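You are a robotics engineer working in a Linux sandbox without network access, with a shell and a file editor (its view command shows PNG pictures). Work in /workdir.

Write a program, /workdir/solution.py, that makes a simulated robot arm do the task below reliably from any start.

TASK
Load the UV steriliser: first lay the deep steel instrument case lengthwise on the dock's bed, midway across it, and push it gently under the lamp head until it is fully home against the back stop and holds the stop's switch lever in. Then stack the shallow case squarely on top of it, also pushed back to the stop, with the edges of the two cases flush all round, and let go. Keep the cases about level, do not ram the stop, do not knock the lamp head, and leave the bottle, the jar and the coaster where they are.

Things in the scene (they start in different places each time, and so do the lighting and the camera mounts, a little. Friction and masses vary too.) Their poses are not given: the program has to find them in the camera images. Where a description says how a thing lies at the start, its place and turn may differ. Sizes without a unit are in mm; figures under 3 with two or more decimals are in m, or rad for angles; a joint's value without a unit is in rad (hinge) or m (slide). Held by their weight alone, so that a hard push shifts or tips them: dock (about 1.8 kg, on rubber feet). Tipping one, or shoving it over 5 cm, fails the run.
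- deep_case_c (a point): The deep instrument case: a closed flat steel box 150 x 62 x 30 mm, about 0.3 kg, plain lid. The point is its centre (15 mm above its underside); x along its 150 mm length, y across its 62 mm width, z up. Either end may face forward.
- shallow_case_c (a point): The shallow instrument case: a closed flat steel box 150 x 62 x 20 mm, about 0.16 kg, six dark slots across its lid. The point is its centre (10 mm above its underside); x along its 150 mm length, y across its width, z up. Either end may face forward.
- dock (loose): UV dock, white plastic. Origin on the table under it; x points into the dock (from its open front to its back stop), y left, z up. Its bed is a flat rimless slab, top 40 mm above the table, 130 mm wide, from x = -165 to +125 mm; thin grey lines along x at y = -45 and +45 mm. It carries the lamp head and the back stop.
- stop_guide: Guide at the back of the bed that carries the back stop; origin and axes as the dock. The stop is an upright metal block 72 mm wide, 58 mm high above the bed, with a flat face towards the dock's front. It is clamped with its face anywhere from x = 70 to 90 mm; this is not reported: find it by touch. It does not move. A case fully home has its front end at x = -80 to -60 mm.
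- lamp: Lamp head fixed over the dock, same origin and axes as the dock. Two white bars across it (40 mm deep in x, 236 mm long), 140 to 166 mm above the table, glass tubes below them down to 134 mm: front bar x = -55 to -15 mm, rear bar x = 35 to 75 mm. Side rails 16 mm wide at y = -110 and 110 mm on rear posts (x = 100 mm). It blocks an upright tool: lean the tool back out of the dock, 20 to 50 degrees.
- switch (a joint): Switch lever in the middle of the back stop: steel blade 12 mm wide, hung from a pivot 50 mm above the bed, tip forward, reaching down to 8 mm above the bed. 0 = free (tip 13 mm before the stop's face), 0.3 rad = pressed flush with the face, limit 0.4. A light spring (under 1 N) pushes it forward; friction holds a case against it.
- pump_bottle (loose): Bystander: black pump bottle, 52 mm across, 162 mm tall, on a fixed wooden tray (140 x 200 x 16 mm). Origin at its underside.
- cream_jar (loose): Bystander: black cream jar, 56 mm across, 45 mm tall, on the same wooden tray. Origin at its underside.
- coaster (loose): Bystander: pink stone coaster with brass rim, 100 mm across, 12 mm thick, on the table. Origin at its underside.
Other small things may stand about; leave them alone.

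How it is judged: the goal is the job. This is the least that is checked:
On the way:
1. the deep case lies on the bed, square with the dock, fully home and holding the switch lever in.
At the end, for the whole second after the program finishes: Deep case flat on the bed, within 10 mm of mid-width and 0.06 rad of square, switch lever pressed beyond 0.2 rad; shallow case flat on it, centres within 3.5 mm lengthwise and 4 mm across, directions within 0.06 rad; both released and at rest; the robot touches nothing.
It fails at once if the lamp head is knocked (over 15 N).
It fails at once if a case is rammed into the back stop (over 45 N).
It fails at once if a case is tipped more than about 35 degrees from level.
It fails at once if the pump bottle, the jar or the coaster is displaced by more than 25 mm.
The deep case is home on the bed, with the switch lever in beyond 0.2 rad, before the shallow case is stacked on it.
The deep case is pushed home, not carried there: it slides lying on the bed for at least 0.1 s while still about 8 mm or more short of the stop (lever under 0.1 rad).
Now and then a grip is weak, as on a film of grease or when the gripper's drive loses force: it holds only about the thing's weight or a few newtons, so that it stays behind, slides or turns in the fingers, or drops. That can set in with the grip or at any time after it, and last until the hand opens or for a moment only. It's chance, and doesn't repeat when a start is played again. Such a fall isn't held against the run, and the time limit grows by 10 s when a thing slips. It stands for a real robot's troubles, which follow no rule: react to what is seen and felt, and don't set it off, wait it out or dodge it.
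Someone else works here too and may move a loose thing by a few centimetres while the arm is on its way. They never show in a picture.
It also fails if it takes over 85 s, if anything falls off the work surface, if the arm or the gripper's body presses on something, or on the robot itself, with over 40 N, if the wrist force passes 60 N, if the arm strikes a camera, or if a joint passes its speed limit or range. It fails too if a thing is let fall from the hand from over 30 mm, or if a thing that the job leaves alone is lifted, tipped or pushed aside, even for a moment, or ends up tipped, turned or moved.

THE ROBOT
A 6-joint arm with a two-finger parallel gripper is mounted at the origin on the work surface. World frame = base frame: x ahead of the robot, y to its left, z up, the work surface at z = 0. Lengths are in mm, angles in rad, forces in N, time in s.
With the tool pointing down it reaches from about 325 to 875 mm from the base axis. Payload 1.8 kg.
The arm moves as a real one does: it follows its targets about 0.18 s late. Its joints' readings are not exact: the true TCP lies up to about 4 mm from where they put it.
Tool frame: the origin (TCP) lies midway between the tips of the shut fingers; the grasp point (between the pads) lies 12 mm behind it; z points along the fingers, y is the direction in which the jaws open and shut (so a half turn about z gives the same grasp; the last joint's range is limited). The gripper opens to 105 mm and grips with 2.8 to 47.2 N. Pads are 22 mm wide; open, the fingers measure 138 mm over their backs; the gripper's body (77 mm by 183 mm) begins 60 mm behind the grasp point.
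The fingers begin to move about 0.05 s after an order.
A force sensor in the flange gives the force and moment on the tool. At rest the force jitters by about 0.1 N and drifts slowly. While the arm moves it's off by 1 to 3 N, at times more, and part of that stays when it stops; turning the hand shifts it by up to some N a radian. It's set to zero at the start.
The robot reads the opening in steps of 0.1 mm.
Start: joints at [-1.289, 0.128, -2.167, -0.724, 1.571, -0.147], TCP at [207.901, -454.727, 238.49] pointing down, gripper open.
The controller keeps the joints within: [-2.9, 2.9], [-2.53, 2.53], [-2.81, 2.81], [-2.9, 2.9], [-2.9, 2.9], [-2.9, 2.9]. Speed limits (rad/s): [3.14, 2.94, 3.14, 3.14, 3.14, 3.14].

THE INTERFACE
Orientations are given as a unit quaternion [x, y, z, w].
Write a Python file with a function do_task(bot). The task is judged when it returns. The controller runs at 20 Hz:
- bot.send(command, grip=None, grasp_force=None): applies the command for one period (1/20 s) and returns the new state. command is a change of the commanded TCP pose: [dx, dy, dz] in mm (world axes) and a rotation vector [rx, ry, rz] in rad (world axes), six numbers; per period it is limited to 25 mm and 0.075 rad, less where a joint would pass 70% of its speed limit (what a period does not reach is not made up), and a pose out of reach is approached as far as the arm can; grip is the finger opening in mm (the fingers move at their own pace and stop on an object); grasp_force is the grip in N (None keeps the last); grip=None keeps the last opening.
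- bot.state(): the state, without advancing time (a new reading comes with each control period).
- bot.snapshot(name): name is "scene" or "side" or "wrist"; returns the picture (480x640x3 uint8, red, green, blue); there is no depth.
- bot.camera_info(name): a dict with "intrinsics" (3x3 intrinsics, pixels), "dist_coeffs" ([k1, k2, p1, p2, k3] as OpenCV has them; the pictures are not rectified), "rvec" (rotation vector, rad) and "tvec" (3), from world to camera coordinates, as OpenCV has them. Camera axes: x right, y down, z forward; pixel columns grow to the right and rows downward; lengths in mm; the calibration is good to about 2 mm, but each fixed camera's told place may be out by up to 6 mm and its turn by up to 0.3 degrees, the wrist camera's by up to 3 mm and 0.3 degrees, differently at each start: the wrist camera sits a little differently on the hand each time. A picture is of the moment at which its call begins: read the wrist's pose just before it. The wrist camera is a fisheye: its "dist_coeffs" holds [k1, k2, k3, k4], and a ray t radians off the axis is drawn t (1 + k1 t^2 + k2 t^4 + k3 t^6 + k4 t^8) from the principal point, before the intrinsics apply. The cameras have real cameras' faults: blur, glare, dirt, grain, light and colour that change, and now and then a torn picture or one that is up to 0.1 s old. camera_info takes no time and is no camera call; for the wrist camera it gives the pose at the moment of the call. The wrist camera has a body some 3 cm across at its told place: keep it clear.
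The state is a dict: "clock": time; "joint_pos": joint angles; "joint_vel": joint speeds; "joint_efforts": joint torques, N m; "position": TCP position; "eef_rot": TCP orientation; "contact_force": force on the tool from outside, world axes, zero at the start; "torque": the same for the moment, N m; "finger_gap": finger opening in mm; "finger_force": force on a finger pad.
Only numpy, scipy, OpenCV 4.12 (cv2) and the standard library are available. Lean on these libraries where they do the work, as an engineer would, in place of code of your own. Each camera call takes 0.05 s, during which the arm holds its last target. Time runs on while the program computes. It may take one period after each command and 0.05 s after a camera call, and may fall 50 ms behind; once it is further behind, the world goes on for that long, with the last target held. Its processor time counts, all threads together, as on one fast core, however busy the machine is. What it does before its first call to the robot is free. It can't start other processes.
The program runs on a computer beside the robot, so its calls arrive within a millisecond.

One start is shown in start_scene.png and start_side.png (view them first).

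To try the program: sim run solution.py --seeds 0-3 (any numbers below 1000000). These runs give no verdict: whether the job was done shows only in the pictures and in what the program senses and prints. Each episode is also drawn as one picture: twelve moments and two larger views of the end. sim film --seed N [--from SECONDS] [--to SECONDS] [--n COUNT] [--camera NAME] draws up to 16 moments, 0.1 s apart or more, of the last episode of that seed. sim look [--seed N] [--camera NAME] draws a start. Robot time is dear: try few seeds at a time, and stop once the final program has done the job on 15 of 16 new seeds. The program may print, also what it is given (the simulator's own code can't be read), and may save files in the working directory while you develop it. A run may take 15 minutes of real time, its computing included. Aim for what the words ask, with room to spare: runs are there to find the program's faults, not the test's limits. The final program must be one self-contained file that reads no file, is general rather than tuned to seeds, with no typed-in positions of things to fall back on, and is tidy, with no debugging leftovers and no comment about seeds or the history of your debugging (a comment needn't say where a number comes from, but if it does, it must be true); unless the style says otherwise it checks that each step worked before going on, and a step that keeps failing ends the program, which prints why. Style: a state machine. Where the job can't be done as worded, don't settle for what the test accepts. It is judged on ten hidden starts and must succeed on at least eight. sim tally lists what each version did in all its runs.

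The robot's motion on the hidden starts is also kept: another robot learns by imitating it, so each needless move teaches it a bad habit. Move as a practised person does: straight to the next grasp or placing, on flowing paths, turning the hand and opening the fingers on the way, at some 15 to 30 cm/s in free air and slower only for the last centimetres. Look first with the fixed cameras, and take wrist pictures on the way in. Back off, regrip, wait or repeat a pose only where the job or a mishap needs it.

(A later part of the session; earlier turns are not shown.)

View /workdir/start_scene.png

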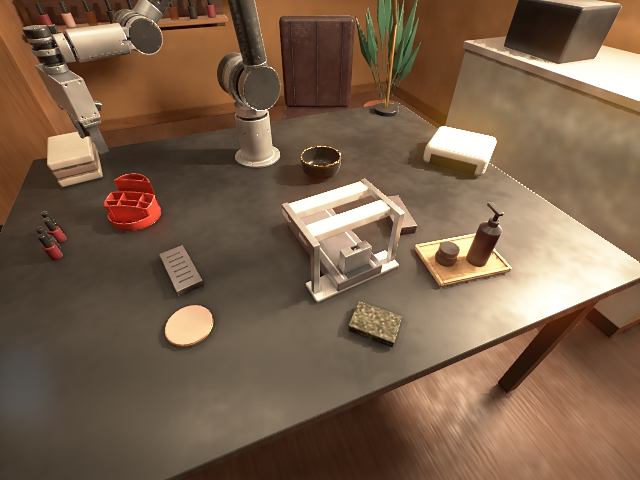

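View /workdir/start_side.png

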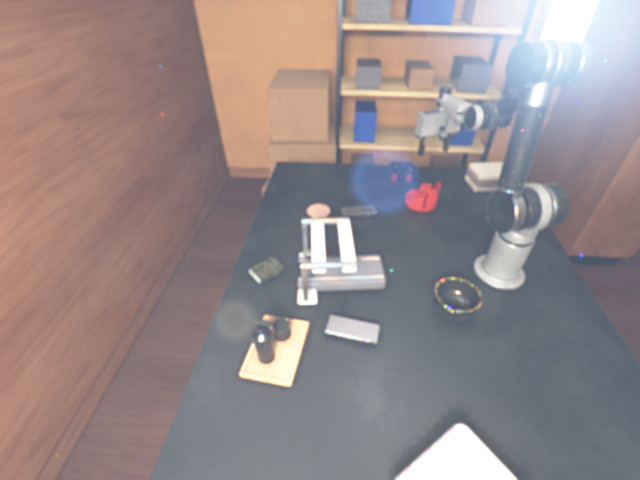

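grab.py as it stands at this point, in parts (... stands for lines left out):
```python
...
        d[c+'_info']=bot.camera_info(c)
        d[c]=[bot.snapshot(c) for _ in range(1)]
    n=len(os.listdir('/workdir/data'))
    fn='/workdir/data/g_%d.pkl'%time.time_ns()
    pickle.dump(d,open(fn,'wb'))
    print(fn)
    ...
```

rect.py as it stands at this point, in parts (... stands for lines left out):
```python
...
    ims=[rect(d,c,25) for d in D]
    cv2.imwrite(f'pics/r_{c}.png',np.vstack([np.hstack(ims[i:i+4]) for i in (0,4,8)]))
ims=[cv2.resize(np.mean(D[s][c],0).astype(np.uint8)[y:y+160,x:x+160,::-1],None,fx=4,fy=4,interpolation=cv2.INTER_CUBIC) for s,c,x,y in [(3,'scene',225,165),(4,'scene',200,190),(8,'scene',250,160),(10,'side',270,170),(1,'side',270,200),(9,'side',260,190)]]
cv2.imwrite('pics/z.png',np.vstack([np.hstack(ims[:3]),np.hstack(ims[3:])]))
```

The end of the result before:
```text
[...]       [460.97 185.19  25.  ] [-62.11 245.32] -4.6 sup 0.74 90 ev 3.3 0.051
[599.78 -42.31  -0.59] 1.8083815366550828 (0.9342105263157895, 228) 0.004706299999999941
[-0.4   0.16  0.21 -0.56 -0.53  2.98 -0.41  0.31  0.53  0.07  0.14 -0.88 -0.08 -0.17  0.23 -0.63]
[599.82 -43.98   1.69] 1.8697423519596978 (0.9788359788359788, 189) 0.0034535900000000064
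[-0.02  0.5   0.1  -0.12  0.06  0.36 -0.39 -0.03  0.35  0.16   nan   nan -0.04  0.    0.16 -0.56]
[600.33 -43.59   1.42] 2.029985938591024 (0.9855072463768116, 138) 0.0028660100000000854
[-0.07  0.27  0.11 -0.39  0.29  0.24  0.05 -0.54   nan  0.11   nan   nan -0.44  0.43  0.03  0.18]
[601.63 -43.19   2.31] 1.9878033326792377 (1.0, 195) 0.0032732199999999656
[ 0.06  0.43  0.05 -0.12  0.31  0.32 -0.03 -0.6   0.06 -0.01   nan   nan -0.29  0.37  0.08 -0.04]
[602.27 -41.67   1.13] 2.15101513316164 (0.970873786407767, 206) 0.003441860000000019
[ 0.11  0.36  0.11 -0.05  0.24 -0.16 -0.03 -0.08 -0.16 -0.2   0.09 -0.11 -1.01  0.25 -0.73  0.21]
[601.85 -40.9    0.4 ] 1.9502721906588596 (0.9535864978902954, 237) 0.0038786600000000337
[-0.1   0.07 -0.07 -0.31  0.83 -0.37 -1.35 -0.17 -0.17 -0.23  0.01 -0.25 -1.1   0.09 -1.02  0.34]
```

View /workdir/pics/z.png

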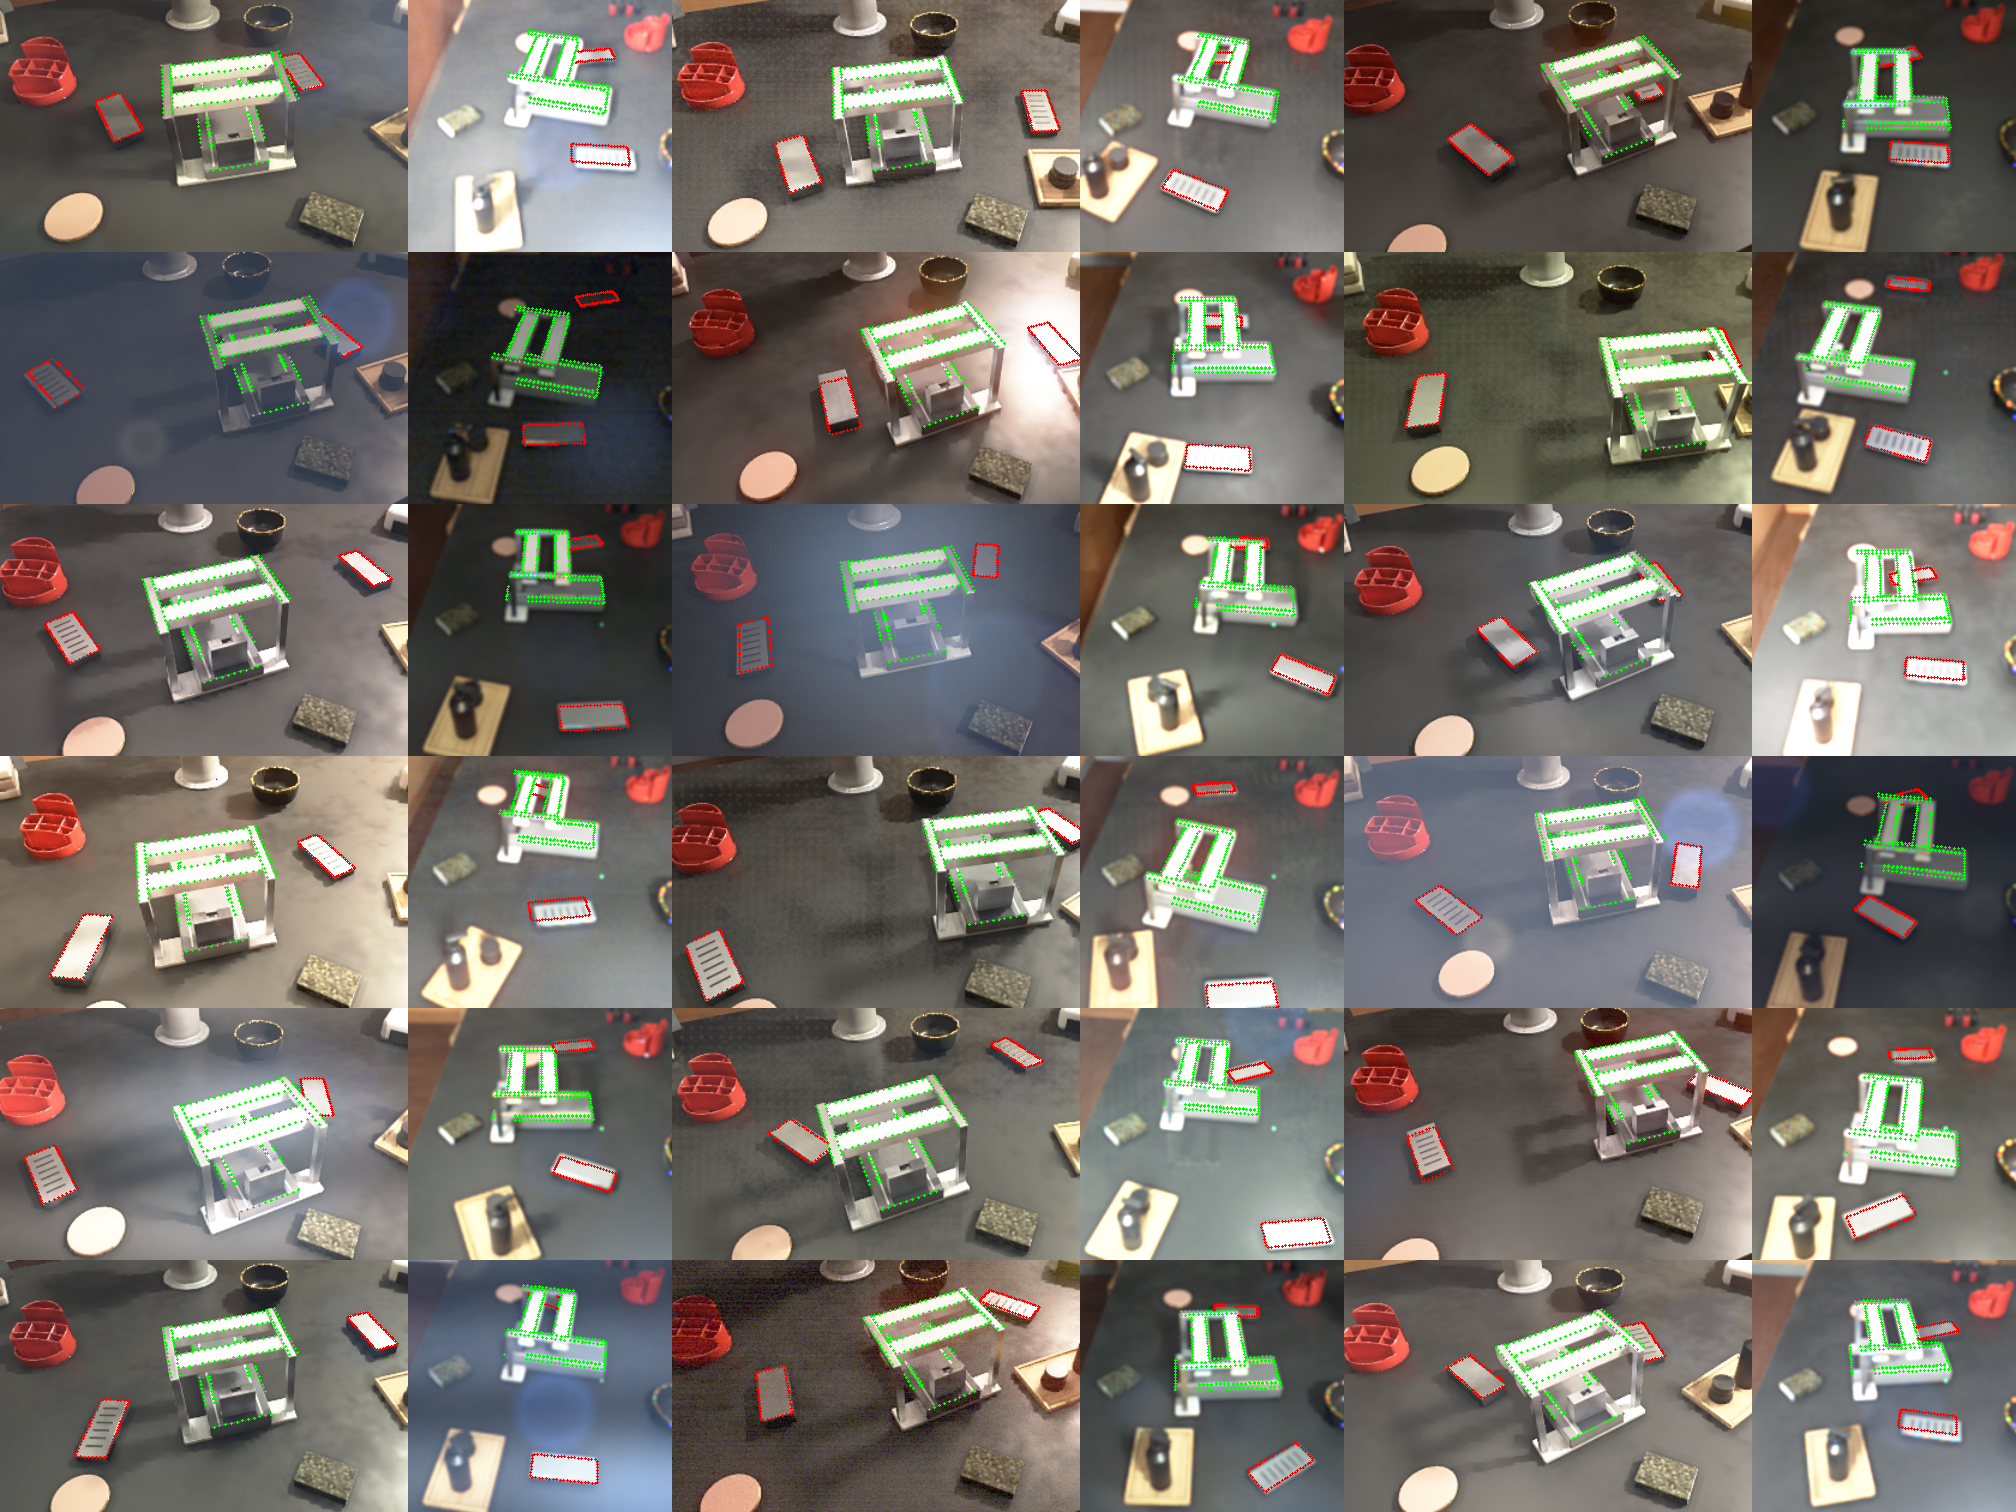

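```bash
cd /workdir; python3 - <<'E'
s=open('src/a_vision.py').read()
a=s.index('def slot_contrast');b=s.index('def facing')
s=s[:a]+'''def slot_contrast(views, lid, blockers):
    """How strongly a lid's brightness ripples at the pitch of the slots: 0 if plain, up to about 0.07."""
    x, y = np.meshgrid(np.arange(-59.0, 60.0, 2.0), np.arange(-12.0, 13.0, 4.0))
    points = transform(lid, np.dstack([x, y, np.zeros_like(x)]))
    contrasts, judged = [], False
    for view in views:
        seen = view.sees(points.reshape(-1, 3), blockers).reshape(x.shape)
        if seen.mean() > 0.4:
            grey = view.sample(view.project(points))
            level = np.median(grey[seen])
            ripple = np.clip((grey - cv2.blur(grey, (10, 1))) / (level + 10), -0.06, 0.06) * seen
            waves = 2 * (ripple * np.exp(2j * np.pi * x / 20)).mean(axis=0).reshape(len(SLOTS_X), -1).mean(axis=1)
            contrasts.append(np.hypot(np.median(waves.real), np.median(waves.imag)))
            judged |= level < 240 and seen.mean() > 0.8
    # A lid that is hidden or washed out in every picture ranks between plain and slotted.
    return max(contrasts + [0.0 if judged else 0.01])


'''+s[b:]
s=s.replace('''    blockers = [(dock, DOCK_BOXES)]
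    half_turn''','''    blockers = [(dock, DOCK_BOXES + [[-5], [5]])]
    half_turn''')
s=s.replace('''fits = [refine_apart(views, PLAIN_LID, facing(guess, yaw_of(dock)), [(0, 0)], blockers) for guess in guesses]''','''fits = [refine_apart(views, PLAIN_LID, facing(guess, yaw_of(dock)), [(0, 0)], blockers) for guess in guesses]''')
s=s.replace('''            lids.append(fit)
    return lids
''','''            lids.append(fit)
    # The foot of a case's end face can pass for the end of its lid, so other lengthwise places are tried.
    lids = [max([lid] + [refine_apart(views, PLAIN_LID, lid.pose @ level_pose(shift, 0), [(0, 0)], blockers)
                         for shift in (-26, 26)], key=evidence) for lid in lids[:3]]
    return sorted(lids, key=evidence, reverse=True)


def locate(view, outline, guess, blockers, reach=55, turn=0.4):
    """A level thing in a wrist picture, sought at its expected pose and then around it."""
    def fit_from(start):
        own = [(start, DOCK_BOXES)] if outline is DOCK_OUTLINE else []
        return refine([view], outline, start, LEVEL, (7, 4, 2), [*blockers, *own])

    fits = [fit_from(guess)]
    if fits[0].support < 0.93:
        centre, cell = guess[:2, 3], outline.spacing / 3
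        fits += map(fit_from, search([view], outline, guess[2, 3], centre - reach, centre + reach,
                                     yaw_of(guess) + np.arange(-turn, turn + 0.01, 0.08), cell, 2, blockers))
    return max(fits, key=evidence)
''')
s=s.replace("SLOT_EDGES = [edge for x in SLOTS_X for edge in band_along_y(x + 2.5, x - 2.5, -16, 16, 0, 1)]","""SLOT_EDGES = [edge for x in SLOTS_X for edge in
              band_along_y(x + 2.5, x - 2.5, -12, 12, 0, 1) + band_along_x(x - 2.5, x + 2.5, 18, -18, 0, 1)]""")
s=s.replace("BED_BOXES = np.array([[(-165, -65, 0), (125, 65, BED_TOP)]], float)","BED_BOXES = np.array([[(-165, -65, 0), (125, 65, BED_TOP)], [(70, -120, 0), (130, 120, 8)]], float)")
open('src/a_vision.py','w').write(s)
E
cat > src/b_motion.py <<'E'

# ---------------------------------------------------------------- arm and paths

PERIOD = 0.05
SHOULDER_HEIGHT, SIDE_OFFSET, UPPER_ARM, FOREARM, WRIST_LINK, TOOL_LINK = 277.0, 73.1, 393.7, 321.2, 203.7, 216.2
WRIST_RADIUS = 45.0
CAMERA_BOX = np.array([(64, 4, -172), (99, 39, -136)])
FINGERTIP = 11.0  # the fingertips' leading edge lies this far along the tool's x axis


def hand_pose(frame, x, y, z, lean):
    """TCP at a point of a level frame, jaws across its x axis, the tool leaning back from that axis."""
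    return frame @ pose((x, y, z), (0, -lean, 0)) @ pose(rotvec=(np.pi, 0, 0))


def pushing_pose(frame, x, y, z, lean):
    """As hand_pose(), but with the fingertips' leading edge at the point."""
    return hand_pose(frame, x, y, z, lean) @ pose((-FINGERTIP, 0, 0))


def arm_joints(hands):
    """Joint angles for TCP poses, and the wrist joint's distance from the base axis and its height."""
    axis = hands[..., :3, 2]
    x, y, z = np.moveaxis(hands[..., :3, 3] - TOOL_LINK * axis, -1, 0)
    swing = np.arctan2(y, x) - np.arcsin(np.minimum(SIDE_OFFSET / np.hypot(x, y), 1))
    outward = np.stack([np.cos(swing), np.sin(swing), 0 * swing], axis=-1)
    sideways = np.cross((0, 0, 1), outward)
    link = np.cross(axis, sideways)
    pitch = np.arctan2(np.sum(link * outward, axis=-1), link[..., 2])
    radius = x * np.cos(swing) + y * np.sin(swing) - WRIST_LINK * np.sin(pitch)
    height = z - WRIST_LINK * np.cos(pitch)
    span = np.hypot(radius, height - SHOULDER_HEIGHT)
    elbow = np.arccos(np.clip((span ** 2 - UPPER_ARM ** 2 - FOREARM ** 2) / (2 * UPPER_ARM * FOREARM), -1, 1))
    shoulder = (np.arctan2(radius, height - SHOULDER_HEIGHT)
                - np.arctan2(FOREARM * np.sin(elbow), UPPER_ARM + FOREARM * np.cos(elbow)))
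    bend = np.arccos(-np.sum(axis * sideways, axis=-1))
    twist = np.arctan2(-np.sum(link * hands[..., :3, 1], axis=-1), np.sum(link * hands[..., :3, 0], axis=-1))
    return np.stack([swing, shoulder, -elbow, pitch - shoulder - elbow, bend, twist], axis=-1), radius, height


def arm_slack(hands):
    """Roughly how many mm are to spare before the arm folds too tightly or its wrist hangs too low."""
    joints, radius, height = arm_joints(hands)
    return np.min([(joints[..., 2] + 2.78) * 300, (joints[..., 3] + 2.84) * 150,
                   radius - 130, height - WRIST_RADIUS - 80])


def box_points(frame, boxes, spacing):
    """Points along the edges of boxes, in the world."""
    points = []
    for low, high in boxes:
        for axis in range(3):
            ticks = [(low[k], high[k]) for k in range(3)]
            ticks[axis] = np.linspace(low[axis], high[axis], int((high[axis] - low[axis]) / spacing) + 2)
            points += itertools.product(*ticks)
    return transform(frame, np.unique(points, axis=0))


def clearances(hands, boxes, points):
    """For each TCP pose, the least distance from boxes that move with the hand to points in the world."""
    local = np.swapaxes(transform(np.linalg.inv(hands), points), -1, -2).astype(np.float32, order="C")
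    least = np.inf
    for low, high in np.asarray(boxes, np.float32)[..., None]:
        outside = np.maximum(low - local, local - high)
        distance = np.sqrt(np.square(np.maximum(outside, 0)).sum(axis=-2)) + np.minimum(outside.max(axis=-2), 0)
        least = np.minimum(least, distance.min(axis=-1))
    return least


# Boxes at `mount` in the tool frame are to stay `margin` away from points in the world.
Hazard = namedtuple("Hazard", "mount boxes points margin")


def slack(hands, hazards, keep_ends=False):
    """Room to spare along TCP poses. With keep_ends, no more is asked than the first and last pose have."""
    spare = [arm_slack(hands) - (min(0, arm_slack(hands[[0, -1]]) - 1) if keep_ends else 0)]
    for mount, boxes, points, margin in hazards:
        room = clearances(hands @ mount, boxes, points)
        spare.append(room.min() - (min(margin, room[0] - 1, room[-1] - 1) if keep_ends else margin))
    return min(spare)


def curve(start, waypoints, goal, samples):
    """TCP poses along a smooth curve that rounds off the waypoints; the hand has turned well before its end."""
    control = np.array([start[:3, 3], *waypoints, goal[:3, 3]])
    degree = min(2, len(control) - 1)
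    knots = np.pad(np.linspace(0, 1, len(control) - degree + 1), degree, mode="edge")
    dense = BSpline(knots, control, degree)(np.linspace(0, 1, 200))
    along = np.r_[0, np.cumsum(np.linalg.norm(np.diff(dense, axis=0), axis=1) + 1e-6)]
    share = np.linspace(0, 1, samples)
    turned = 0.5 - 0.5 * np.cos(np.pi * np.clip((share - 0.04) / 0.78, 0, 1))
    hands = np.tile(np.eye(4), (samples, 1, 1))
    hands[:, :3, :3] = Rotation.from_rotvec(turned[:, None] * difference(start, goal)[3:]).as_matrix() @ start[:3, :3]
    hands[:, :3, 3] = np.transpose([np.interp(share * along[-1], along, dense[:, k]) for k in range(3)])
    return hands


def shortest_clear(start, routes, goal, hazards):
    """The shortest of the routes (lists of waypoints) that keeps the margins, or else the roomiest."""
    def length(route):
        return np.linalg.norm(np.diff([start[:3, 3], *route, goal[:3, 3]], axis=0), axis=1).sum()

    tried = []
    for route in sorted(routes, key=lambda route: round(length(route) / 5)):
        tried.append((slack(curve(start, route, goal, 32), hazards, keep_ends=True), route))
        if tried[-1][0] >= 0:
            break
    return max(tried, key=lambda entry: entry[0])


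class Move:
    """A timed curve whose goal may be nudged while the arm follows it."""

    def __init__(self, start, waypoints, goal, speed=260.0, start_speed=0.0, end_speed=15.0, braking=450.0):
        self.hands = curve(start, waypoints, goal, 150)
        self.goal = goal
        steps = np.diff(self.hands[:, :3, 3], axis=0)
        lengths = np.linalg.norm(steps, axis=1) + 1e-6
        self.length = self.remaining = lengths.sum()
        turns = Rotation.from_matrix(self.hands[1:, :3, :3] @ np.swapaxes(self.hands[:-1, :3, :3], 1, 2)).magnitude()
        bend = np.linalg.norm(np.gradient(steps / lengths[:, None], axis=0), axis=1) / lengths
        limit = np.minimum(speed, np.minimum(np.sqrt(900 / (bend + 1e-6)), 0.9 * lengths / (turns + 1e-9)))
        limit[0], limit[-1] = max(start_speed, 15.0), end_speed
        ahead = np.cumsum(lengths)[None] - np.cumsum(lengths)[:, None]
        speeds = np.sqrt(limit ** 2 + 2 * np.where(ahead > 0, braking, -700.0) * ahead).min(axis=1)
        self.times = np.r_[0, np.cumsum(lengths / speeds)]
        self.time, self.nudge = 0.0, np.zeros(6)

    def advance(self, seconds):
        self.time += seconds
        last = len(self.hands) - 1
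        place = np.interp(self.time, self.times, np.arange(last + 1))
        self.remaining = self.length * (1 - place / last)
        self.nudge += 0.35 * (difference(self.hands[-1], self.goal) * min(1, 1.4 * place / last) - self.nudge)
        index = min(int(place), last - 1)
        between = (place - index) * difference(self.hands[index], self.hands[index + 1])
        return displaced(self.hands[index], between + self.nudge)


class Arm:
    """The robot, commanded by absolute TCP poses."""

    def __init__(self, bot):
        self.bot = bot
        self.trail = []
        self.note(bot.state())
        self.target = self.hand
        self.velocity = np.zeros(3)

    def note(self, state):
        self.clock, self.gap = state["clock"], state["finger_gap"]
        self.force, self.pinch = np.array(state["contact_force"]), state["finger_force"]
        self.hand = pose(state["position"], Rotation.from_quat(state["eef_rot"]).as_rotvec())
        self.trail = self.trail[-5:] + [(self.clock, self.hand)]

    def step(self, target=None, grip=None, grasp_force=None):
        """One period towards a pose, within the controller's limits so that it drops no part of the step."""
        target = self.target if target is None else target
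        change = difference(self.target, target)
        joints = arm_joints(np.array([self.target, target]))[0]
        change /= max(1, np.linalg.norm(change[:3]) / 23, np.linalg.norm(change[3:]) / 0.07,
                      np.abs(joints[1] - joints[0]).max() / 0.09)
        self.target, self.velocity = displaced(self.target, change), change[:3] / PERIOD
        self.note(self.bot.send(change, grip, grasp_force))

    def follow(self, move, grip=None):
        """Yields after each period of a move, and gently makes up for time spent on pictures."""
        owed = 0.0
        while move.remaining > 0:
            extra = min(owed, PERIOD / 2)
            self.step(move.advance(PERIOD + extra), grip)
            sent = self.clock
            yield
            owed = min(owed - extra + self.clock - sent, PERIOD)

    def set_fingers(self, gap, tolerance=2.0):
        for _ in range(25):
            self.step(grip=gap)
            if abs(self.gap - gap) < tolerance:
                return True
        return False

    def look(self, camera="wrist"):
        """A view, and for each age the picture may have, the correction to a pose found in it."""
        self.note(self.bot.state())
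        hand, gap, info = self.hand, self.gap, self.bot.camera_info(camera)
        ages = [(self.clock - clock, earlier @ np.linalg.inv(hand))
                for clock, earlier in self.trail if self.clock - clock < 0.11]
        view = View(self.bot.snapshot(camera), info, hand, gap, ages)
        self.note(self.bot.state())
        return view

E
cat > src/c_task.py <<'E'

# ---------------------------------------------------------------- the job

GRASP_LEANS = np.radians([22, 16, 10])  # more lean would hang the wrist joint among things on the table
PUSH_LEAN = np.radians(30)
OPEN_GAP, RELEASE_GAP, PUSH_GAP = 96.0, 76.0, 36.0
GRIP_FORCE, PIVOT_FORCE = 42.0, 8.0
LAMP_MARGIN = 11.0
LOW_CARRY = 42.0  # underside this low, a case that swings in the fingers meets the table before it tips far
HOVER = 11.0
TOUCH_FORCE, STOP_FORCE, BUMP_FORCE = 2.5, 5.0, 12.0
MAX_RETRIES = 4
# The strip of table next to the robot is not searched, so the hand's body stays above what may stand there.
UNSEARCHED_BOXES = np.array([[(240, -600, 60), (285, 600, 65)]], float)


class Failure(Exception):
    """The job cannot go on."""


class Case:
    def __init__(self, name, height, weight, outline, grasp_depth, support):
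        self.name, self.height, self.weight, self.outline = name, height, weight, outline
        self.grasp_depth = grasp_depth  # of the TCP below the lid
        self.support = support  # height of what it is to lie on
        self.boxes = case_boxes(height)
        self.pose = None  # in the world
        self.hold = None  # in the tool frame, while it is held
        self.front = None  # x of its front end in the dock's frame, by touch, once it is home
        self.home = None  # in the dock's frame, once it is home


class Loader:
    """The state machine. Each state is a method that returns the next one."""

    def __init__(self, bot):
        self.arm = Arm(bot)
        self.deep = Case("deep case", DEEP_HEIGHT, 3.0, PLAIN_LID, 16.0, BED_TOP)
        self.shallow = Case("shallow case", SHALLOW_HEIGHT, 1.6, SLOTTED_LID, 11.0, BED_TOP + DEEP_HEIGHT)
        self.case = self.deep
        self.dock = None
        self.retries = Counter()

    def run(self):
        state = self.survey
        while state:
            state = state()

    def retry(self, reason, state):
        print(f"{self.arm.clock:.1f} s, {self.case.name}: {reason}")
        self.retries[self.case.name, reason] += 1
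        if self.retries[self.case.name, reason] > MAX_RETRIES:
            raise Failure(f"{self.case.name}: {reason}, again and again")
        return state

    # ---- what is where

    def blockers(self):
        return [(self.dock, DOCK_BOXES)]

    def case_blockers(self, view):
        """The cases, wherever they are, as things that hide the dock."""
        poses = [view.hand @ case.hold if case.hold is not None else
                 self.dock @ case.home if case.home is not None else case.pose for case in (self.deep, self.shallow)]
        return list(zip(poses, (self.deep.boxes, self.shallow.boxes)))

    def see_dock(self, view):
        """Update the dock's pose from a wrist picture; tells whether it showed the dock."""
        fit = locate(view, DOCK_OUTLINE, self.dock, self.case_blockers(view), 0.75, turn=0.16)
        if fit.support < 0.6 or fit.count < 50:
            return False
        self.dock = levelled(view.undelayed(fit.pose, self.dock), 0)
        return True

    def see_case(self, view):
        """Update the pose of the case, lying free, from a wrist picture; tells whether it showed the case."""
        case = self.case
        fit = locate(view, case.outline, case.pose, self.blockers(), 0.95)
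        if fit.support < 0.6 or fit.count < 20:
            return False
        case.pose = levelled(view.undelayed(fit.pose, case.pose), case.pose[2, 3])
        return True

    def has_slipped(self, view):
        """Whether the held case matches the picture clearly better turned or sunk in the fingers."""
        case = self.case
        expected, pads = view.hand @ case.hold, view.hand @ pose((0, 0, -8))
        guesses = [pads @ pose(rotvec=(0, angle, 0)) @ relative(pads, expected)
                   for angle in (0, 0.15, -0.15, -0.3, -0.45)]
        best = max((refine([view], case.outline, guess, IN_HAND, (7, 4, 2), self.blockers())
                    for guess in guesses), key=evidence)
        unmoved = refine([view], case.outline, expected, UNMOVED, (2,), self.blockers())
        change = difference(expected, best.pose)
        return (best.support > max(0.6, unmoved.support + 0.15)
                and (np.linalg.norm(change[:3]) > 5 or np.linalg.norm(change[3:]) > 0.06))

    # ---- planning

    def hazards(self, gap):
        """What the hand, opened to gap, and the case in it have to keep clear of."""
        case, fingers = self.case, hand_boxes(gap)[1:]
        lamp = box_points(self.dock, LAMP_HULL, 25)
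        below = box_points(self.dock, BED_BOXES[:1], 15)
        if case is self.shallow:
            below = np.vstack([below, box_points(self.dock @ self.deep.home, self.deep.boxes, 15)])
        hazards = [Hazard(np.eye(4), [BODY_BOX, CAMERA_BOX, *fingers], lamp, LAMP_MARGIN + 4),
                   Hazard(np.eye(4), [BODY_BOX], box_points(np.eye(4), UNSEARCHED_BOXES, 45), 5)]
        if case.hold is None:
            return hazards + [Hazard(np.eye(4), fingers, np.vstack([below, box_points(case.pose, case.boxes, 15)]), 7)]
        return hazards + [Hazard(case.hold, case.boxes, np.vstack([below, lamp]), 7)]

    def plan(self, goal, leave, arrive, gap, heights):
        """Waypoints from the arm's target round the lamp to a goal, by way of the points leave and arrive."""
        inward, across = self.dock[:3, 0], self.dock[:3, 1]
        routes = []
        for share, bow, height in itertools.product((0, 0.25, -0.25, 0.5, -0.5), range(-210, 151, 30), heights):
            via = (leave + arrive) / 2 + across * share * (across @ (arrive - leave)) + inward * bow
            distance = np.linalg.norm((via - arrive)[:2]) + 1e-6
            via[2] = height if distance > 125 else max(height, arrive[2])
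            ramp_top = np.r_[(arrive + (via - arrive) * 105 / distance)[:2], arrive[2]]
            routes.append([leave, via, ramp_top, arrive] if via[2] < arrive[2] else [leave, via, arrive])
        spare, route = shortest_clear(self.arm.target, routes, goal, self.hazards(gap))
        if spare < -10:
            raise Failure(f"{self.case.name}: no clear path for the hand")
        return route

    def laying_x(self, lean):
        """How far into the dock the TCP may go with the hand's body clear of the lamp's front bar."""
        _, (half_thickness, _, behind) = BODY_BOX
        return LAMP_HULL[0, 0, 0] - LAMP_MARGIN - half_thickness * np.cos(lean) - behind * np.sin(lean)

    def pushing_lean(self, x, y):
        """PUSH_LEAN, or as much of it as the arm can give with the fingertips at this point of the dock."""
        z = self.case.support + self.case.height / 2
        for lean in np.arange(PUSH_LEAN, -0.25, -0.02):
            if arm_slack(pushing_pose(self.dock, x, y, z, lean)) >= 0:
                break
        return lean

    def grasps(self):
        """Grasps that let the case be laid in the dock, as (lean, TCP's distance behind the middle), best first."""
        for lean in GRASP_LEANS:
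            for back in np.arange(-3.0, 58.0, 4.0):
                middle = self.laying_x(lean) + back
                if self.case is self.shallow:
                    usable = middle > self.deep.front + 12  # else it would topple off the deep case
                else:
                    usable = arm_slack(pushing_pose(self.dock, middle - HALF_LENGTH - 8, 0, 55, 0.05)) >= 0
                if usable or back > 54:
                    yield lean, back

    def grasp_pose(self, lean, back):
        return hand_pose(self.case.pose, -back, 0, -self.case.grasp_depth, lean)

    def choose_grasp(self):
        """The best grasp with room for the hand, or else the roomiest: lean, place and finger gap."""
        hazards = {gap: self.hazards(gap) for gap in (OPEN_GAP, RELEASE_GAP + 4)}
        tried = []
        for (lean, back), gap in itertools.product(self.grasps(), hazards):
            way_in = np.array([self.grasp_pose(lean, back) @ pose((0, 0, -rise)) for rise in (0, 20, 40)])
            tried.append((round(slack(way_in, hazards[gap]) / 2), lean, back, gap))
            if tried[-1][0] >= 0:
                break
        spare, *grasp = max(tried, key=lambda entry: entry[0])
        if spare < -5:
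            raise Failure(f"{self.case.name}: it lies where the hand has no room")
        return grasp

    def laying_pose(self, above):
        """The TCP pose that has the held case square with the dock, at its place across it."""
        case = self.case
        y = 0.0 if case is self.deep else self.deep.home[1, 3]
        hand = level_pose(0, y, case.support + case.height + above) @ np.linalg.inv(case.hold)
        hand[0, 3] = self.laying_x(np.arcsin(hand[0, 2]))
        return self.dock @ hand

    # ---- states

    def survey(self):
        """Find the dock and both cases with the fixed cameras."""
        views = [self.arm.look("scene"), self.arm.look("side")]
        dock = find_dock(views)
        if dock.support < 0.4:
            return self.retry("the dock was not found", self.survey)
        self.dock = dock.pose
        lids = [lid.pose for lid in find_lids(views, self.dock)[:2] if lid.support > 0.5]
        if len(lids) < 2:
            return self.retry("the two cases were not found", self.survey)
        lids.sort(key=lambda lid: slot_contrast(views, lid, self.blockers()))
        self.assign(*lids)
        return self.reach

    def assign(self, plain, slotted):
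        self.deep.pose, self.shallow.pose = levelled(plain, DEEP_HEIGHT), levelled(slotted, SHALLOW_HEIGHT)

    def reach(self):
        """Bring the open fingers round the case, following it in wrist pictures."""
        arm, case = self.arm, self.case
        lean, back, gap = self.choose_grasp()
        goal, here, speed = self.grasp_pose(lean, back), arm.target[:3, 3], np.linalg.norm(arm.velocity)
        if speed > 40:
            leave = here + arm.velocity * 0.08
        elif here[2] > RAIL_TOP:
            leave = here + (goal[:3, 3] - here) * (0.15, 0.15, 0)
        else:
            leave = here - arm.target[:3, 2] * 45
        arrive = goal[:3, 3] - goal[:3, 2] * np.clip(leave[2] - goal[2, 3] + 10, 55, 130)
        middle = max(arrive[2], (leave[2] + arrive[2]) / 2)
        route = self.plan(goal, leave, arrive, gap, (middle, middle + 60))
        move = Move(arm.target, route, goal, start_speed=speed, braking=300)
        pictures = [mark for mark in (190, 110, 60, 25) if mark < move.length - 20]
        planned_dock, resting, seen = self.dock, arm.force, False
        for _ in arm.follow(move, gap):
            if np.linalg.norm(arm.force - resting) > BUMP_FORCE:
                return self.retry("the hand met something on its way", self.withdraw)
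            resting = resting + 0.1 * (arm.force - resting)
            if pictures and move.remaining < pictures[0]:
                del pictures[0]
                view = arm.look()
                if self.see_case(view):
                    seen = True
                    if case is self.deep and slot_contrast([view], case.pose, self.blockers()) > 0.03:
                        self.assign(self.shallow.pose, self.deep.pose)
                        return self.retry("this lid has slots, so it is the other case", self.reach)
                self.see_dock(view)
                move.goal = self.grasp_pose(lean, back)
                if max(separation(goal, move.goal), separation(planned_dock, self.dock)) > 14:
                    return self.retry("it or the dock is not where it was", self.reach)
        if not seen:
            return self.retry("the wrist camera did not see it", self.withdraw)
        for _ in range(10):
            if separation(arm.hand, move.goal) < 4:
                break
            arm.step(move.goal)
        return self.grasp

    def grasp(self):
        """Close the fingers, and see how the case sits between them."""
        arm, case = self.arm, self.case
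        for _ in range(25):
            before = arm.gap
            arm.step(grip=45, grasp_force=GRIP_FORCE)
            if arm.gap < RELEASE_GAP - 4 and abs(before - arm.gap) < 0.3:
                break
        if abs(arm.gap - 2 * HALF_WIDTH) > 3:
            return self.retry("the fingers did not close on its width", self.withdraw)
        view = arm.look()
        between = levelled(view.hand, case.pose[2, 3])
        centred = between @ level_pose(relative(between, case.pose)[0, 3], 0)
        fit = refine([view], case.outline, centred, GRIPPED, (7, 4, 2), self.blockers())
        trusted = fit.support > 0.6 and separation(levelled(fit.pose, centred[2, 3]), centred) < 7
        case.pose = levelled(fit.pose, centred[2, 3]) if trusted else centred
        case.hold = relative(view.hand, case.pose)
        return self.carry

    def carry(self):
        """Take the case round the lamp to just above its place, watching the grip and the dock."""
        arm, case = self.arm, self.case
        here, goal, planned_dock = arm.target[:3, 3], self.laying_pose(HOVER - 3), self.dock
        arrive = self.laying_pose(HOVER)[:3, 3]
        low = here[2] + max(LOW_CARRY - (case.pose[2, 3] - case.height), HOVER)
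        route = self.plan(goal, np.r_[here[:2], low], arrive, arm.gap, (low, arrive[2] + 10))
        move = Move(arm.target, route, goal, speed=240)
        resting, next_picture = arm.force, 0.4
        for _ in arm.follow(move):
            carried = arm.hand @ case.hold
            if arm.gap < 2 * HALF_WIDTH - 5:
                case.pose, case.hold = levelled(carried, case.height), None
                return self.retry("it slipped out of the fingers", self.relocate)
            if not overlaps(carried, self.dock, (185, 85)):
                case.pose = levelled(carried, case.height)
            if np.linalg.norm(arm.force - resting) > BUMP_FORCE:
                return self.retry("it met something on its way", self.put_back)
            resting = resting + 0.1 * (arm.force - resting)
            if move.time > next_picture and move.remaining > 10:
                next_picture = move.time + 0.35
                view = arm.look()
                if self.has_slipped(view):
                    return self.retry("it shifted in the fingers", self.put_back)
                self.see_dock(view)
                if case is self.deep or separation(planned_dock, self.dock) > 5:
                    move.goal = self.laying_pose(HOVER - 3)
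        return self.lay

    def lay(self):
        """Line the case up from a last picture and lower it until it is felt to rest."""
        arm, case = self.arm, self.case
        above = HOVER - 3
        for _ in range(3):
            above -= 1.0
            arm.step(self.laying_pose(above))
        view = arm.look()
        if self.has_slipped(view):
            return self.retry("it shifted in the fingers", self.put_back)
        self.see_dock(view)
        across, trim, loads = self.dock[:3, 1], 0.0, [arm.force[2]]
        for _ in range(50):
            goal = self.laying_pose(above)
            error = across @ (goal - arm.hand)[:3, 3]
            trim = np.clip(trim + 0.15 * np.clip(error, -1, 1), -2, 2)
            goal[:3, 3] += across * trim
            arm.step(goal)
            if arm.gap < 2 * HALF_WIDTH - 5:
                case.pose, case.hold = arm.hand @ case.hold, None
                return self.retry("it slipped out of the fingers", self.relocate)
            if arm.force[2] - np.median(loads[:5]) > case.weight + TOUCH_FORCE:
                return self.get_behind
            loads.append(arm.force[2])
            above -= 1.0 if abs(error) < 1.2 else 0.4
            if above < -10:
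                break
        return self.retry("it did not come to rest in the dock", self.put_back)

    def get_behind(self):
        """Let go, draw the fingers back past the case's end, and narrow them to push it."""
        arm, case = self.arm, self.case
        case.pose, case.hold = levelled(arm.hand @ case.hold, case.support + case.height), None
        eased = arm.target.copy()
        eased[2, 3] = arm.hand[2, 3]
        arm.step(eased, RELEASE_GAP)
        if not arm.set_fingers(RELEASE_GAP, 10):
            raise Failure(f"{case.name}: the fingers do not open")
        x, y, _ = transform(relative(self.dock, case.pose), np.array([(-HALF_LENGTH - 8, 0, 0)]))[0]
        goal = pushing_pose(self.dock, x, y, case.support + case.height / 2, self.pushing_lean(x, y))
        for _ in arm.follow(Move(arm.target, [], goal, speed=200, braking=700)):
            pass
        for _ in range(10):
            if separation(arm.hand, goal) < 5:
                break
            arm.step(goal)
        view = arm.look()
        self.see_dock(view)
        self.see_case(view)
        placed = relative(self.dock, case.pose)
        aim, tolerance = (0.0, 6.0) if case is self.deep else (self.deep.home[1, 3], 2.5)
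        if abs(placed[1, 3] - aim) > tolerance or abs(yaw_of(placed)) > 0.05:
            return self.retry("it lies out of line", self.reach)
        if not arm.set_fingers(PUSH_GAP, 8):
            return self.retry("the fingers caught on it", self.withdraw)
        return self.push

    def push(self):
        """Slide the case along the dock until the stop is felt."""
        arm, case = self.arm, self.case
        start = transform(relative(self.dock, arm.target), np.array([(FINGERTIP, 0, 0)]))[0]
        x, y, z = start
        first, last = np.subtract(STOP_RANGE, 2 * HALF_LENGTH) if case is self.deep else [self.deep.front] * 2
        creep_from, speed = first - 5, 0.0
        leans = np.arcsin(relative(self.dock, arm.target)[0, 2]), self.pushing_lean(creep_from, y)
        loads = [-self.dock[:3, 0] @ arm.force]
        while x < last + 14:
            speed = min(speed + 300 * PERIOD, 90, np.sqrt(16 ** 2 + 2 * 250 * max(creep_from - x, 0)))
            x += speed * PERIOD
            lean = min(np.interp(x, (min(start[0], creep_from - 1), creep_from), leans), self.pushing_lean(x, y))
            arm.step(pushing_pose(self.dock, x, y, z, lean))
            load = -self.dock[:3, 0] @ arm.force
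            front = transform(relative(self.dock, arm.hand), np.array([(FINGERTIP, 0, 0)]))[0, 0]
            if load - np.median(loads[-12:]) > (STOP_FORCE if front > first - 7 else BUMP_FORCE):
                break
            loads.append(load)
        else:
            return self.retry("the stop was not felt", self.withdraw)
        arm.step(pushing_pose(self.dock, front - 1, y, z, lean))
        case.pose = self.dock @ level_pose(front + HALF_LENGTH, relative(self.dock, case.pose)[1, 3], case.pose[2, 3])
        if front < first - 7:
            return self.retry("it stuck short of the stop", self.withdraw)
        case.front = front
        return self.check

    def check(self):
        """See that the case is home and in line, and note where it lies."""
        case = self.case
        view = self.arm.look()
        case.home = relative(self.dock, case.pose)
        self.see_dock(view)
        fit = refine([view], case.outline, self.dock @ case.home, SQUARED, (5, 3, 2), self.blockers())
        if fit.support > 0.6:
            case.home = relative(self.dock, levelled(fit.pose, case.pose[2, 3]))
        if case is self.shallow:
            return self.finish
        if abs(case.home[1, 3]) > 9:
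            raise Failure("the deep case is home but not midway across the bed")
        self.case = self.shallow
        self.arm.velocity = np.zeros(3)
        return self.reach

    def finish(self):
        """Draw the hand out of the dock."""
        self.back_away(45)
        offset = abs(self.shallow.home[1, 3] - self.deep.home[1, 3])
        print(f"Both cases are home, {abs(self.shallow.front - self.deep.front):.1f} mm apart lengthwise "
              f"and {offset:.1f} mm across.")

    # ---- states after a mishap

    def back_away(self, distance):
        arm = self.arm
        goal = arm.target @ pose((0, 0, -distance))
        for _ in arm.follow(Move(arm.target, [], goal, speed=180)):
            pass

    def put_back(self):
        raise Failure("todo put_back")

    def withdraw(self):
        raise Failure("todo withdraw")

    def relocate(self):
        raise Failure("todo relocate")


def do_task(bot):
    try:
        Loader(bot).run()
    except Failure as failure:
        print(f"Stopped: {failure}")
E
python3 - <<'E'
s=open('/workdir/src/a_vision.py').read()
s=s.replace("hand, gap):\n        self.info","hand, gap, ages=()):\n        self.info").replace("self.hand, self.gap = hand, gap","self.hand, self.gap = hand, gap\n        self.ages = ages  # for each age the picture may have, the correction to a pose found in it")
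s=s.replace('''    def project(self''','''    def undelayed(self, found, expected):
        """A pose found in a wrist picture, corrected for the picture's most likely age."""
        return min(((age, correction @ found) for age, correction in self.ages),
                   key=lambda option: 30 * option[0] + separation(option[1], expected))[1]

    def project(self''')
s=s.replace('''def displaced(''','''def separation(first, second):
    """Distance between two poses, a turn counting as the shift it makes at a case's end."""
    return np.linalg.norm(difference(first, second) * np.repeat([1, HALF_LENGTH], 3))


def displaced(''')
s=s.replace("blockers, reach=55","blockers, good_support, reach=55").replace("< 0.93","< good_support")
s=s.replace("IN_HAND = (10, 2, 6, 1e-4, 0.2, 0.02)","""GRIPPED = (5, 3, 4, 1e-4, 1e-4, 0.003)
SQUARED = (4, 4, 1, 1e-4, 1e-4, 1e-3)
IN_HAND = (10, 2, 6, 1e-4, 0.2, 0.02)
UNMOVED = (0.5, 0.5, 1, 1e-4, 1e-3, 1e-3)""")
open('/workdir/src/a_vision.py','w').write(s)
s=open('/workdir/src/b_motion.py').read()
s=s.replace('''        """A view, and for each age the picture may have, the correction to a pose found in it."""\n''','')
open('/workdir/src/b_motion.py','w').write(s)
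E
cat > src/dev_tail.py <<'E'

# ======== development logging only
import pickle as _pk, time as _tm, traceback as _tb
_LOG={'steps':[],'pics':[],'ev':[]}
FAULT=None
class _Bot:
    def __init__(s,b): s.b=b; s.st='-'; s.t0=0; s.L=None
    def send(s,c,g=None,f=None):
        if FAULT: g,f=FAULT(s,g,f)
        r=s.b.send(c,g,f); _LOG['steps'].append((s.st,np.array(c),g,r)); return r
    def state(s): return s.b.state()
    def camera_info(s,n): return s.b.camera_info(n)
    def snapshot(s,n):
        st=s.b.state();i=s.b.camera_info(n);im=s.b.snapshot(n);_LOG['pics'].append(dict(st=s.st,cam=n,state=st,info=i,im=im,fits=[]));return im
_refine=refine
def refine(views,outline,guess,spread,radii,blockers=()):
    f=_refine(views,outline,guess,spread,radii,blockers)
    nm=[k for k in('DOCK_OUTLINE','PLAIN_LID','SLOTTED_LID','TRAY_OUTLINE') if globals()[k] is outline][0]
    _LOG['pics'][-1]['fits'].append((nm,guess,tuple(f),list(blockers),spread));return f
def do_task(bot):
    b=_Bot(bot);L=Loader(b);b.L=L;st=L.survey;seq=[]
    try:
        while st:
            b.st=st.__name__;b.t0=L.arm.clock;seq.append('%s@%.1f'%(b.st,L.arm.clock));st=st()
            _LOG['ev'].append((b.st,L.arm.clock,L.dock,L.case.name,L.case.pose,L.case.hold))
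    except Failure as e: print('Stopped:',e)
    except Exception: print(_tb.format_exc()[-600:])
    finally:
        print(' '.join(seq))
        for c in(L.deep,L.shallow):
            if c.home is not None: print(c.name,'touch %.1f seen'%c.front,np.round(c.home[:2,3]-(75,0),1),end='; ')
        try:
            b.st='end'
            for n in('wrist','scene','side'): b.snapshot(n)
        except BaseException: pass
        fn='/workdir/data/g_%d.pkl'%_tm.time_ns();_pk.dump(_LOG,open(fn,'wb'));print('\n'+fn)
E
cat > go.sh <<'E'
#!/bin/bash
cd /workdir; cat src/a_vision.py src/b_motion.py src/c_task.py > solution.py; cat solution.py src/dev_tail.py $2 > dev.py
sim run dev.py --seeds $1 | awk '/^seed [0-9]*:/{s=$2;sub(":","",s)} /data\/g_/{system("mv "$1" data/r"s".pkl");next} {sub(/\(forces smoothed.*limit\)/,"");print}'
E
chmod +x go.sh; cat src/a_vision.py src/b_motion.py src/c_task.py > solution.py
cat > dry.py <<'E'
# offline: survey + planning on saved starts, no robot time
import pickle,time,sys
from solution import *
import solution as S
np.set_printoptions(precision=0,suppress=True,linewidth=170)
class B:
    def __init__(s,d): s.d=d
    def state(s): return s.d['state']
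    def camera_info(s,n): return s.d[n+'_info']
    def snapshot(s,n): return s.d[n][0]
class Done(Exception): pass
sc=S.shortest_clear;info=[]
def sc2(*a):
    r=sc(*a);info.append(r[0]);return r
S.shortest_clear=sc2
paths=[]
def run(L,st):
    def follow(m,g=None): L.m=m;raise Done
    L.arm.follow=follow;t=time.process_time()
    try: st()
    except Done: pass
    L.arm.target=L.arm.hand=L.m.goal;paths[-1].append(L.m.hands[:,:3,3])
    return '[sp%4.0f L%4.0f T%.1f cpu%.2f]'%(info[-1],L.m.length,L.m.times[-1],time.process_time()-t)
tiles=[]
for s in range(36):
    L=Loader(B(pickle.load(open(f'data/s{s}.pkl','rb'))));t=time.process_time();L.survey();o=['%2d %.2f'%(s,time.process_time()-t)];paths.append([])
    im=np.zeros((200,330,3),np.uint8);px=lambda P:np.int32(np.c_[P[:,1]/3+165,(P[:,0]-180)/3])
    for P in(box_points(L.dock,DOCK_BOXES,5),box_points(L.deep.pose,L.deep.boxes,3),box_points(L.shallow.pose,L.deep.boxes,12)):
        for u in px(P): cv2.circle(im,tuple(u.tolist()),0,(255,255,255))
    try:
      for c in(L.deep,L.shallow):
        L.case=c;g=L.choose_grasp();o.append('y%5.0f l%2.0f b%3.0f g%d'%(c.pose[1,3],np.degrees(g[0]),g[1],g[2]));o.append(run(L,L.reach));c.hold=relative(L.arm.hand,c.pose);L.arm.gap=62
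        o.append(run(L,L.carry));c.hold=None;c.front=(-60,-70,-80)[s%3];c.home=level_pose(c.front+75,0,70)
        L.arm.target=L.arm.hand=pushing_pose(L.dock,c.front,0,55,L.pushing_lean(-85,0))
    except Failure as e: o.append(str(e))
    for p,col in zip(paths[-1],[(0,255,0),(0,0,255),(255,200,0),(0,200,255)]): cv2.polylines(im,[px(p)],False,col)
    cv2.putText(im,str(s),(290,20),0,.6,(255,255,255));tiles.append(im);print(*o)
cv2.imwrite('pics/z.png',np.vstack([np.hstack(tiles[i:i+6]) for i in range(0,36,6)]))
E
OMP_NUM_THREADS=1 python3 dry.py
```

View /workdir/pics/z.png

```text
Traceback (most recent call last):
  File "/workdir/dry.py", line 32, in <module>
    L.case=c;g=L.choose_grasp();o.append('y%5.0f l%2.0f b%3.0f g%d'%(c.pose[1,3],np.degrees(g[0]),g[1],g[2]));o.append(run(L,L.reach));c.hold=relative(L.arm.hand,c.pose);L.arm.gap=62
               ~~~~~~~~~~~~~~^^
  File "/workdir/solution.py", line 720, in choose_grasp
    hazards = {gap: self.hazards(gap) for gap in (OPEN_GAP, RELEASE_GAP + 4)}
                    ~~~~~~~~~~~~^^^^^
  File "/workdir/solution.py", line 665, in hazards
    lamp = box_points(self.dock, LAMP_HULL, 25)
                                 ^^^^^^^^^
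NameError: name 'LAMP_HULL' is not defined
```

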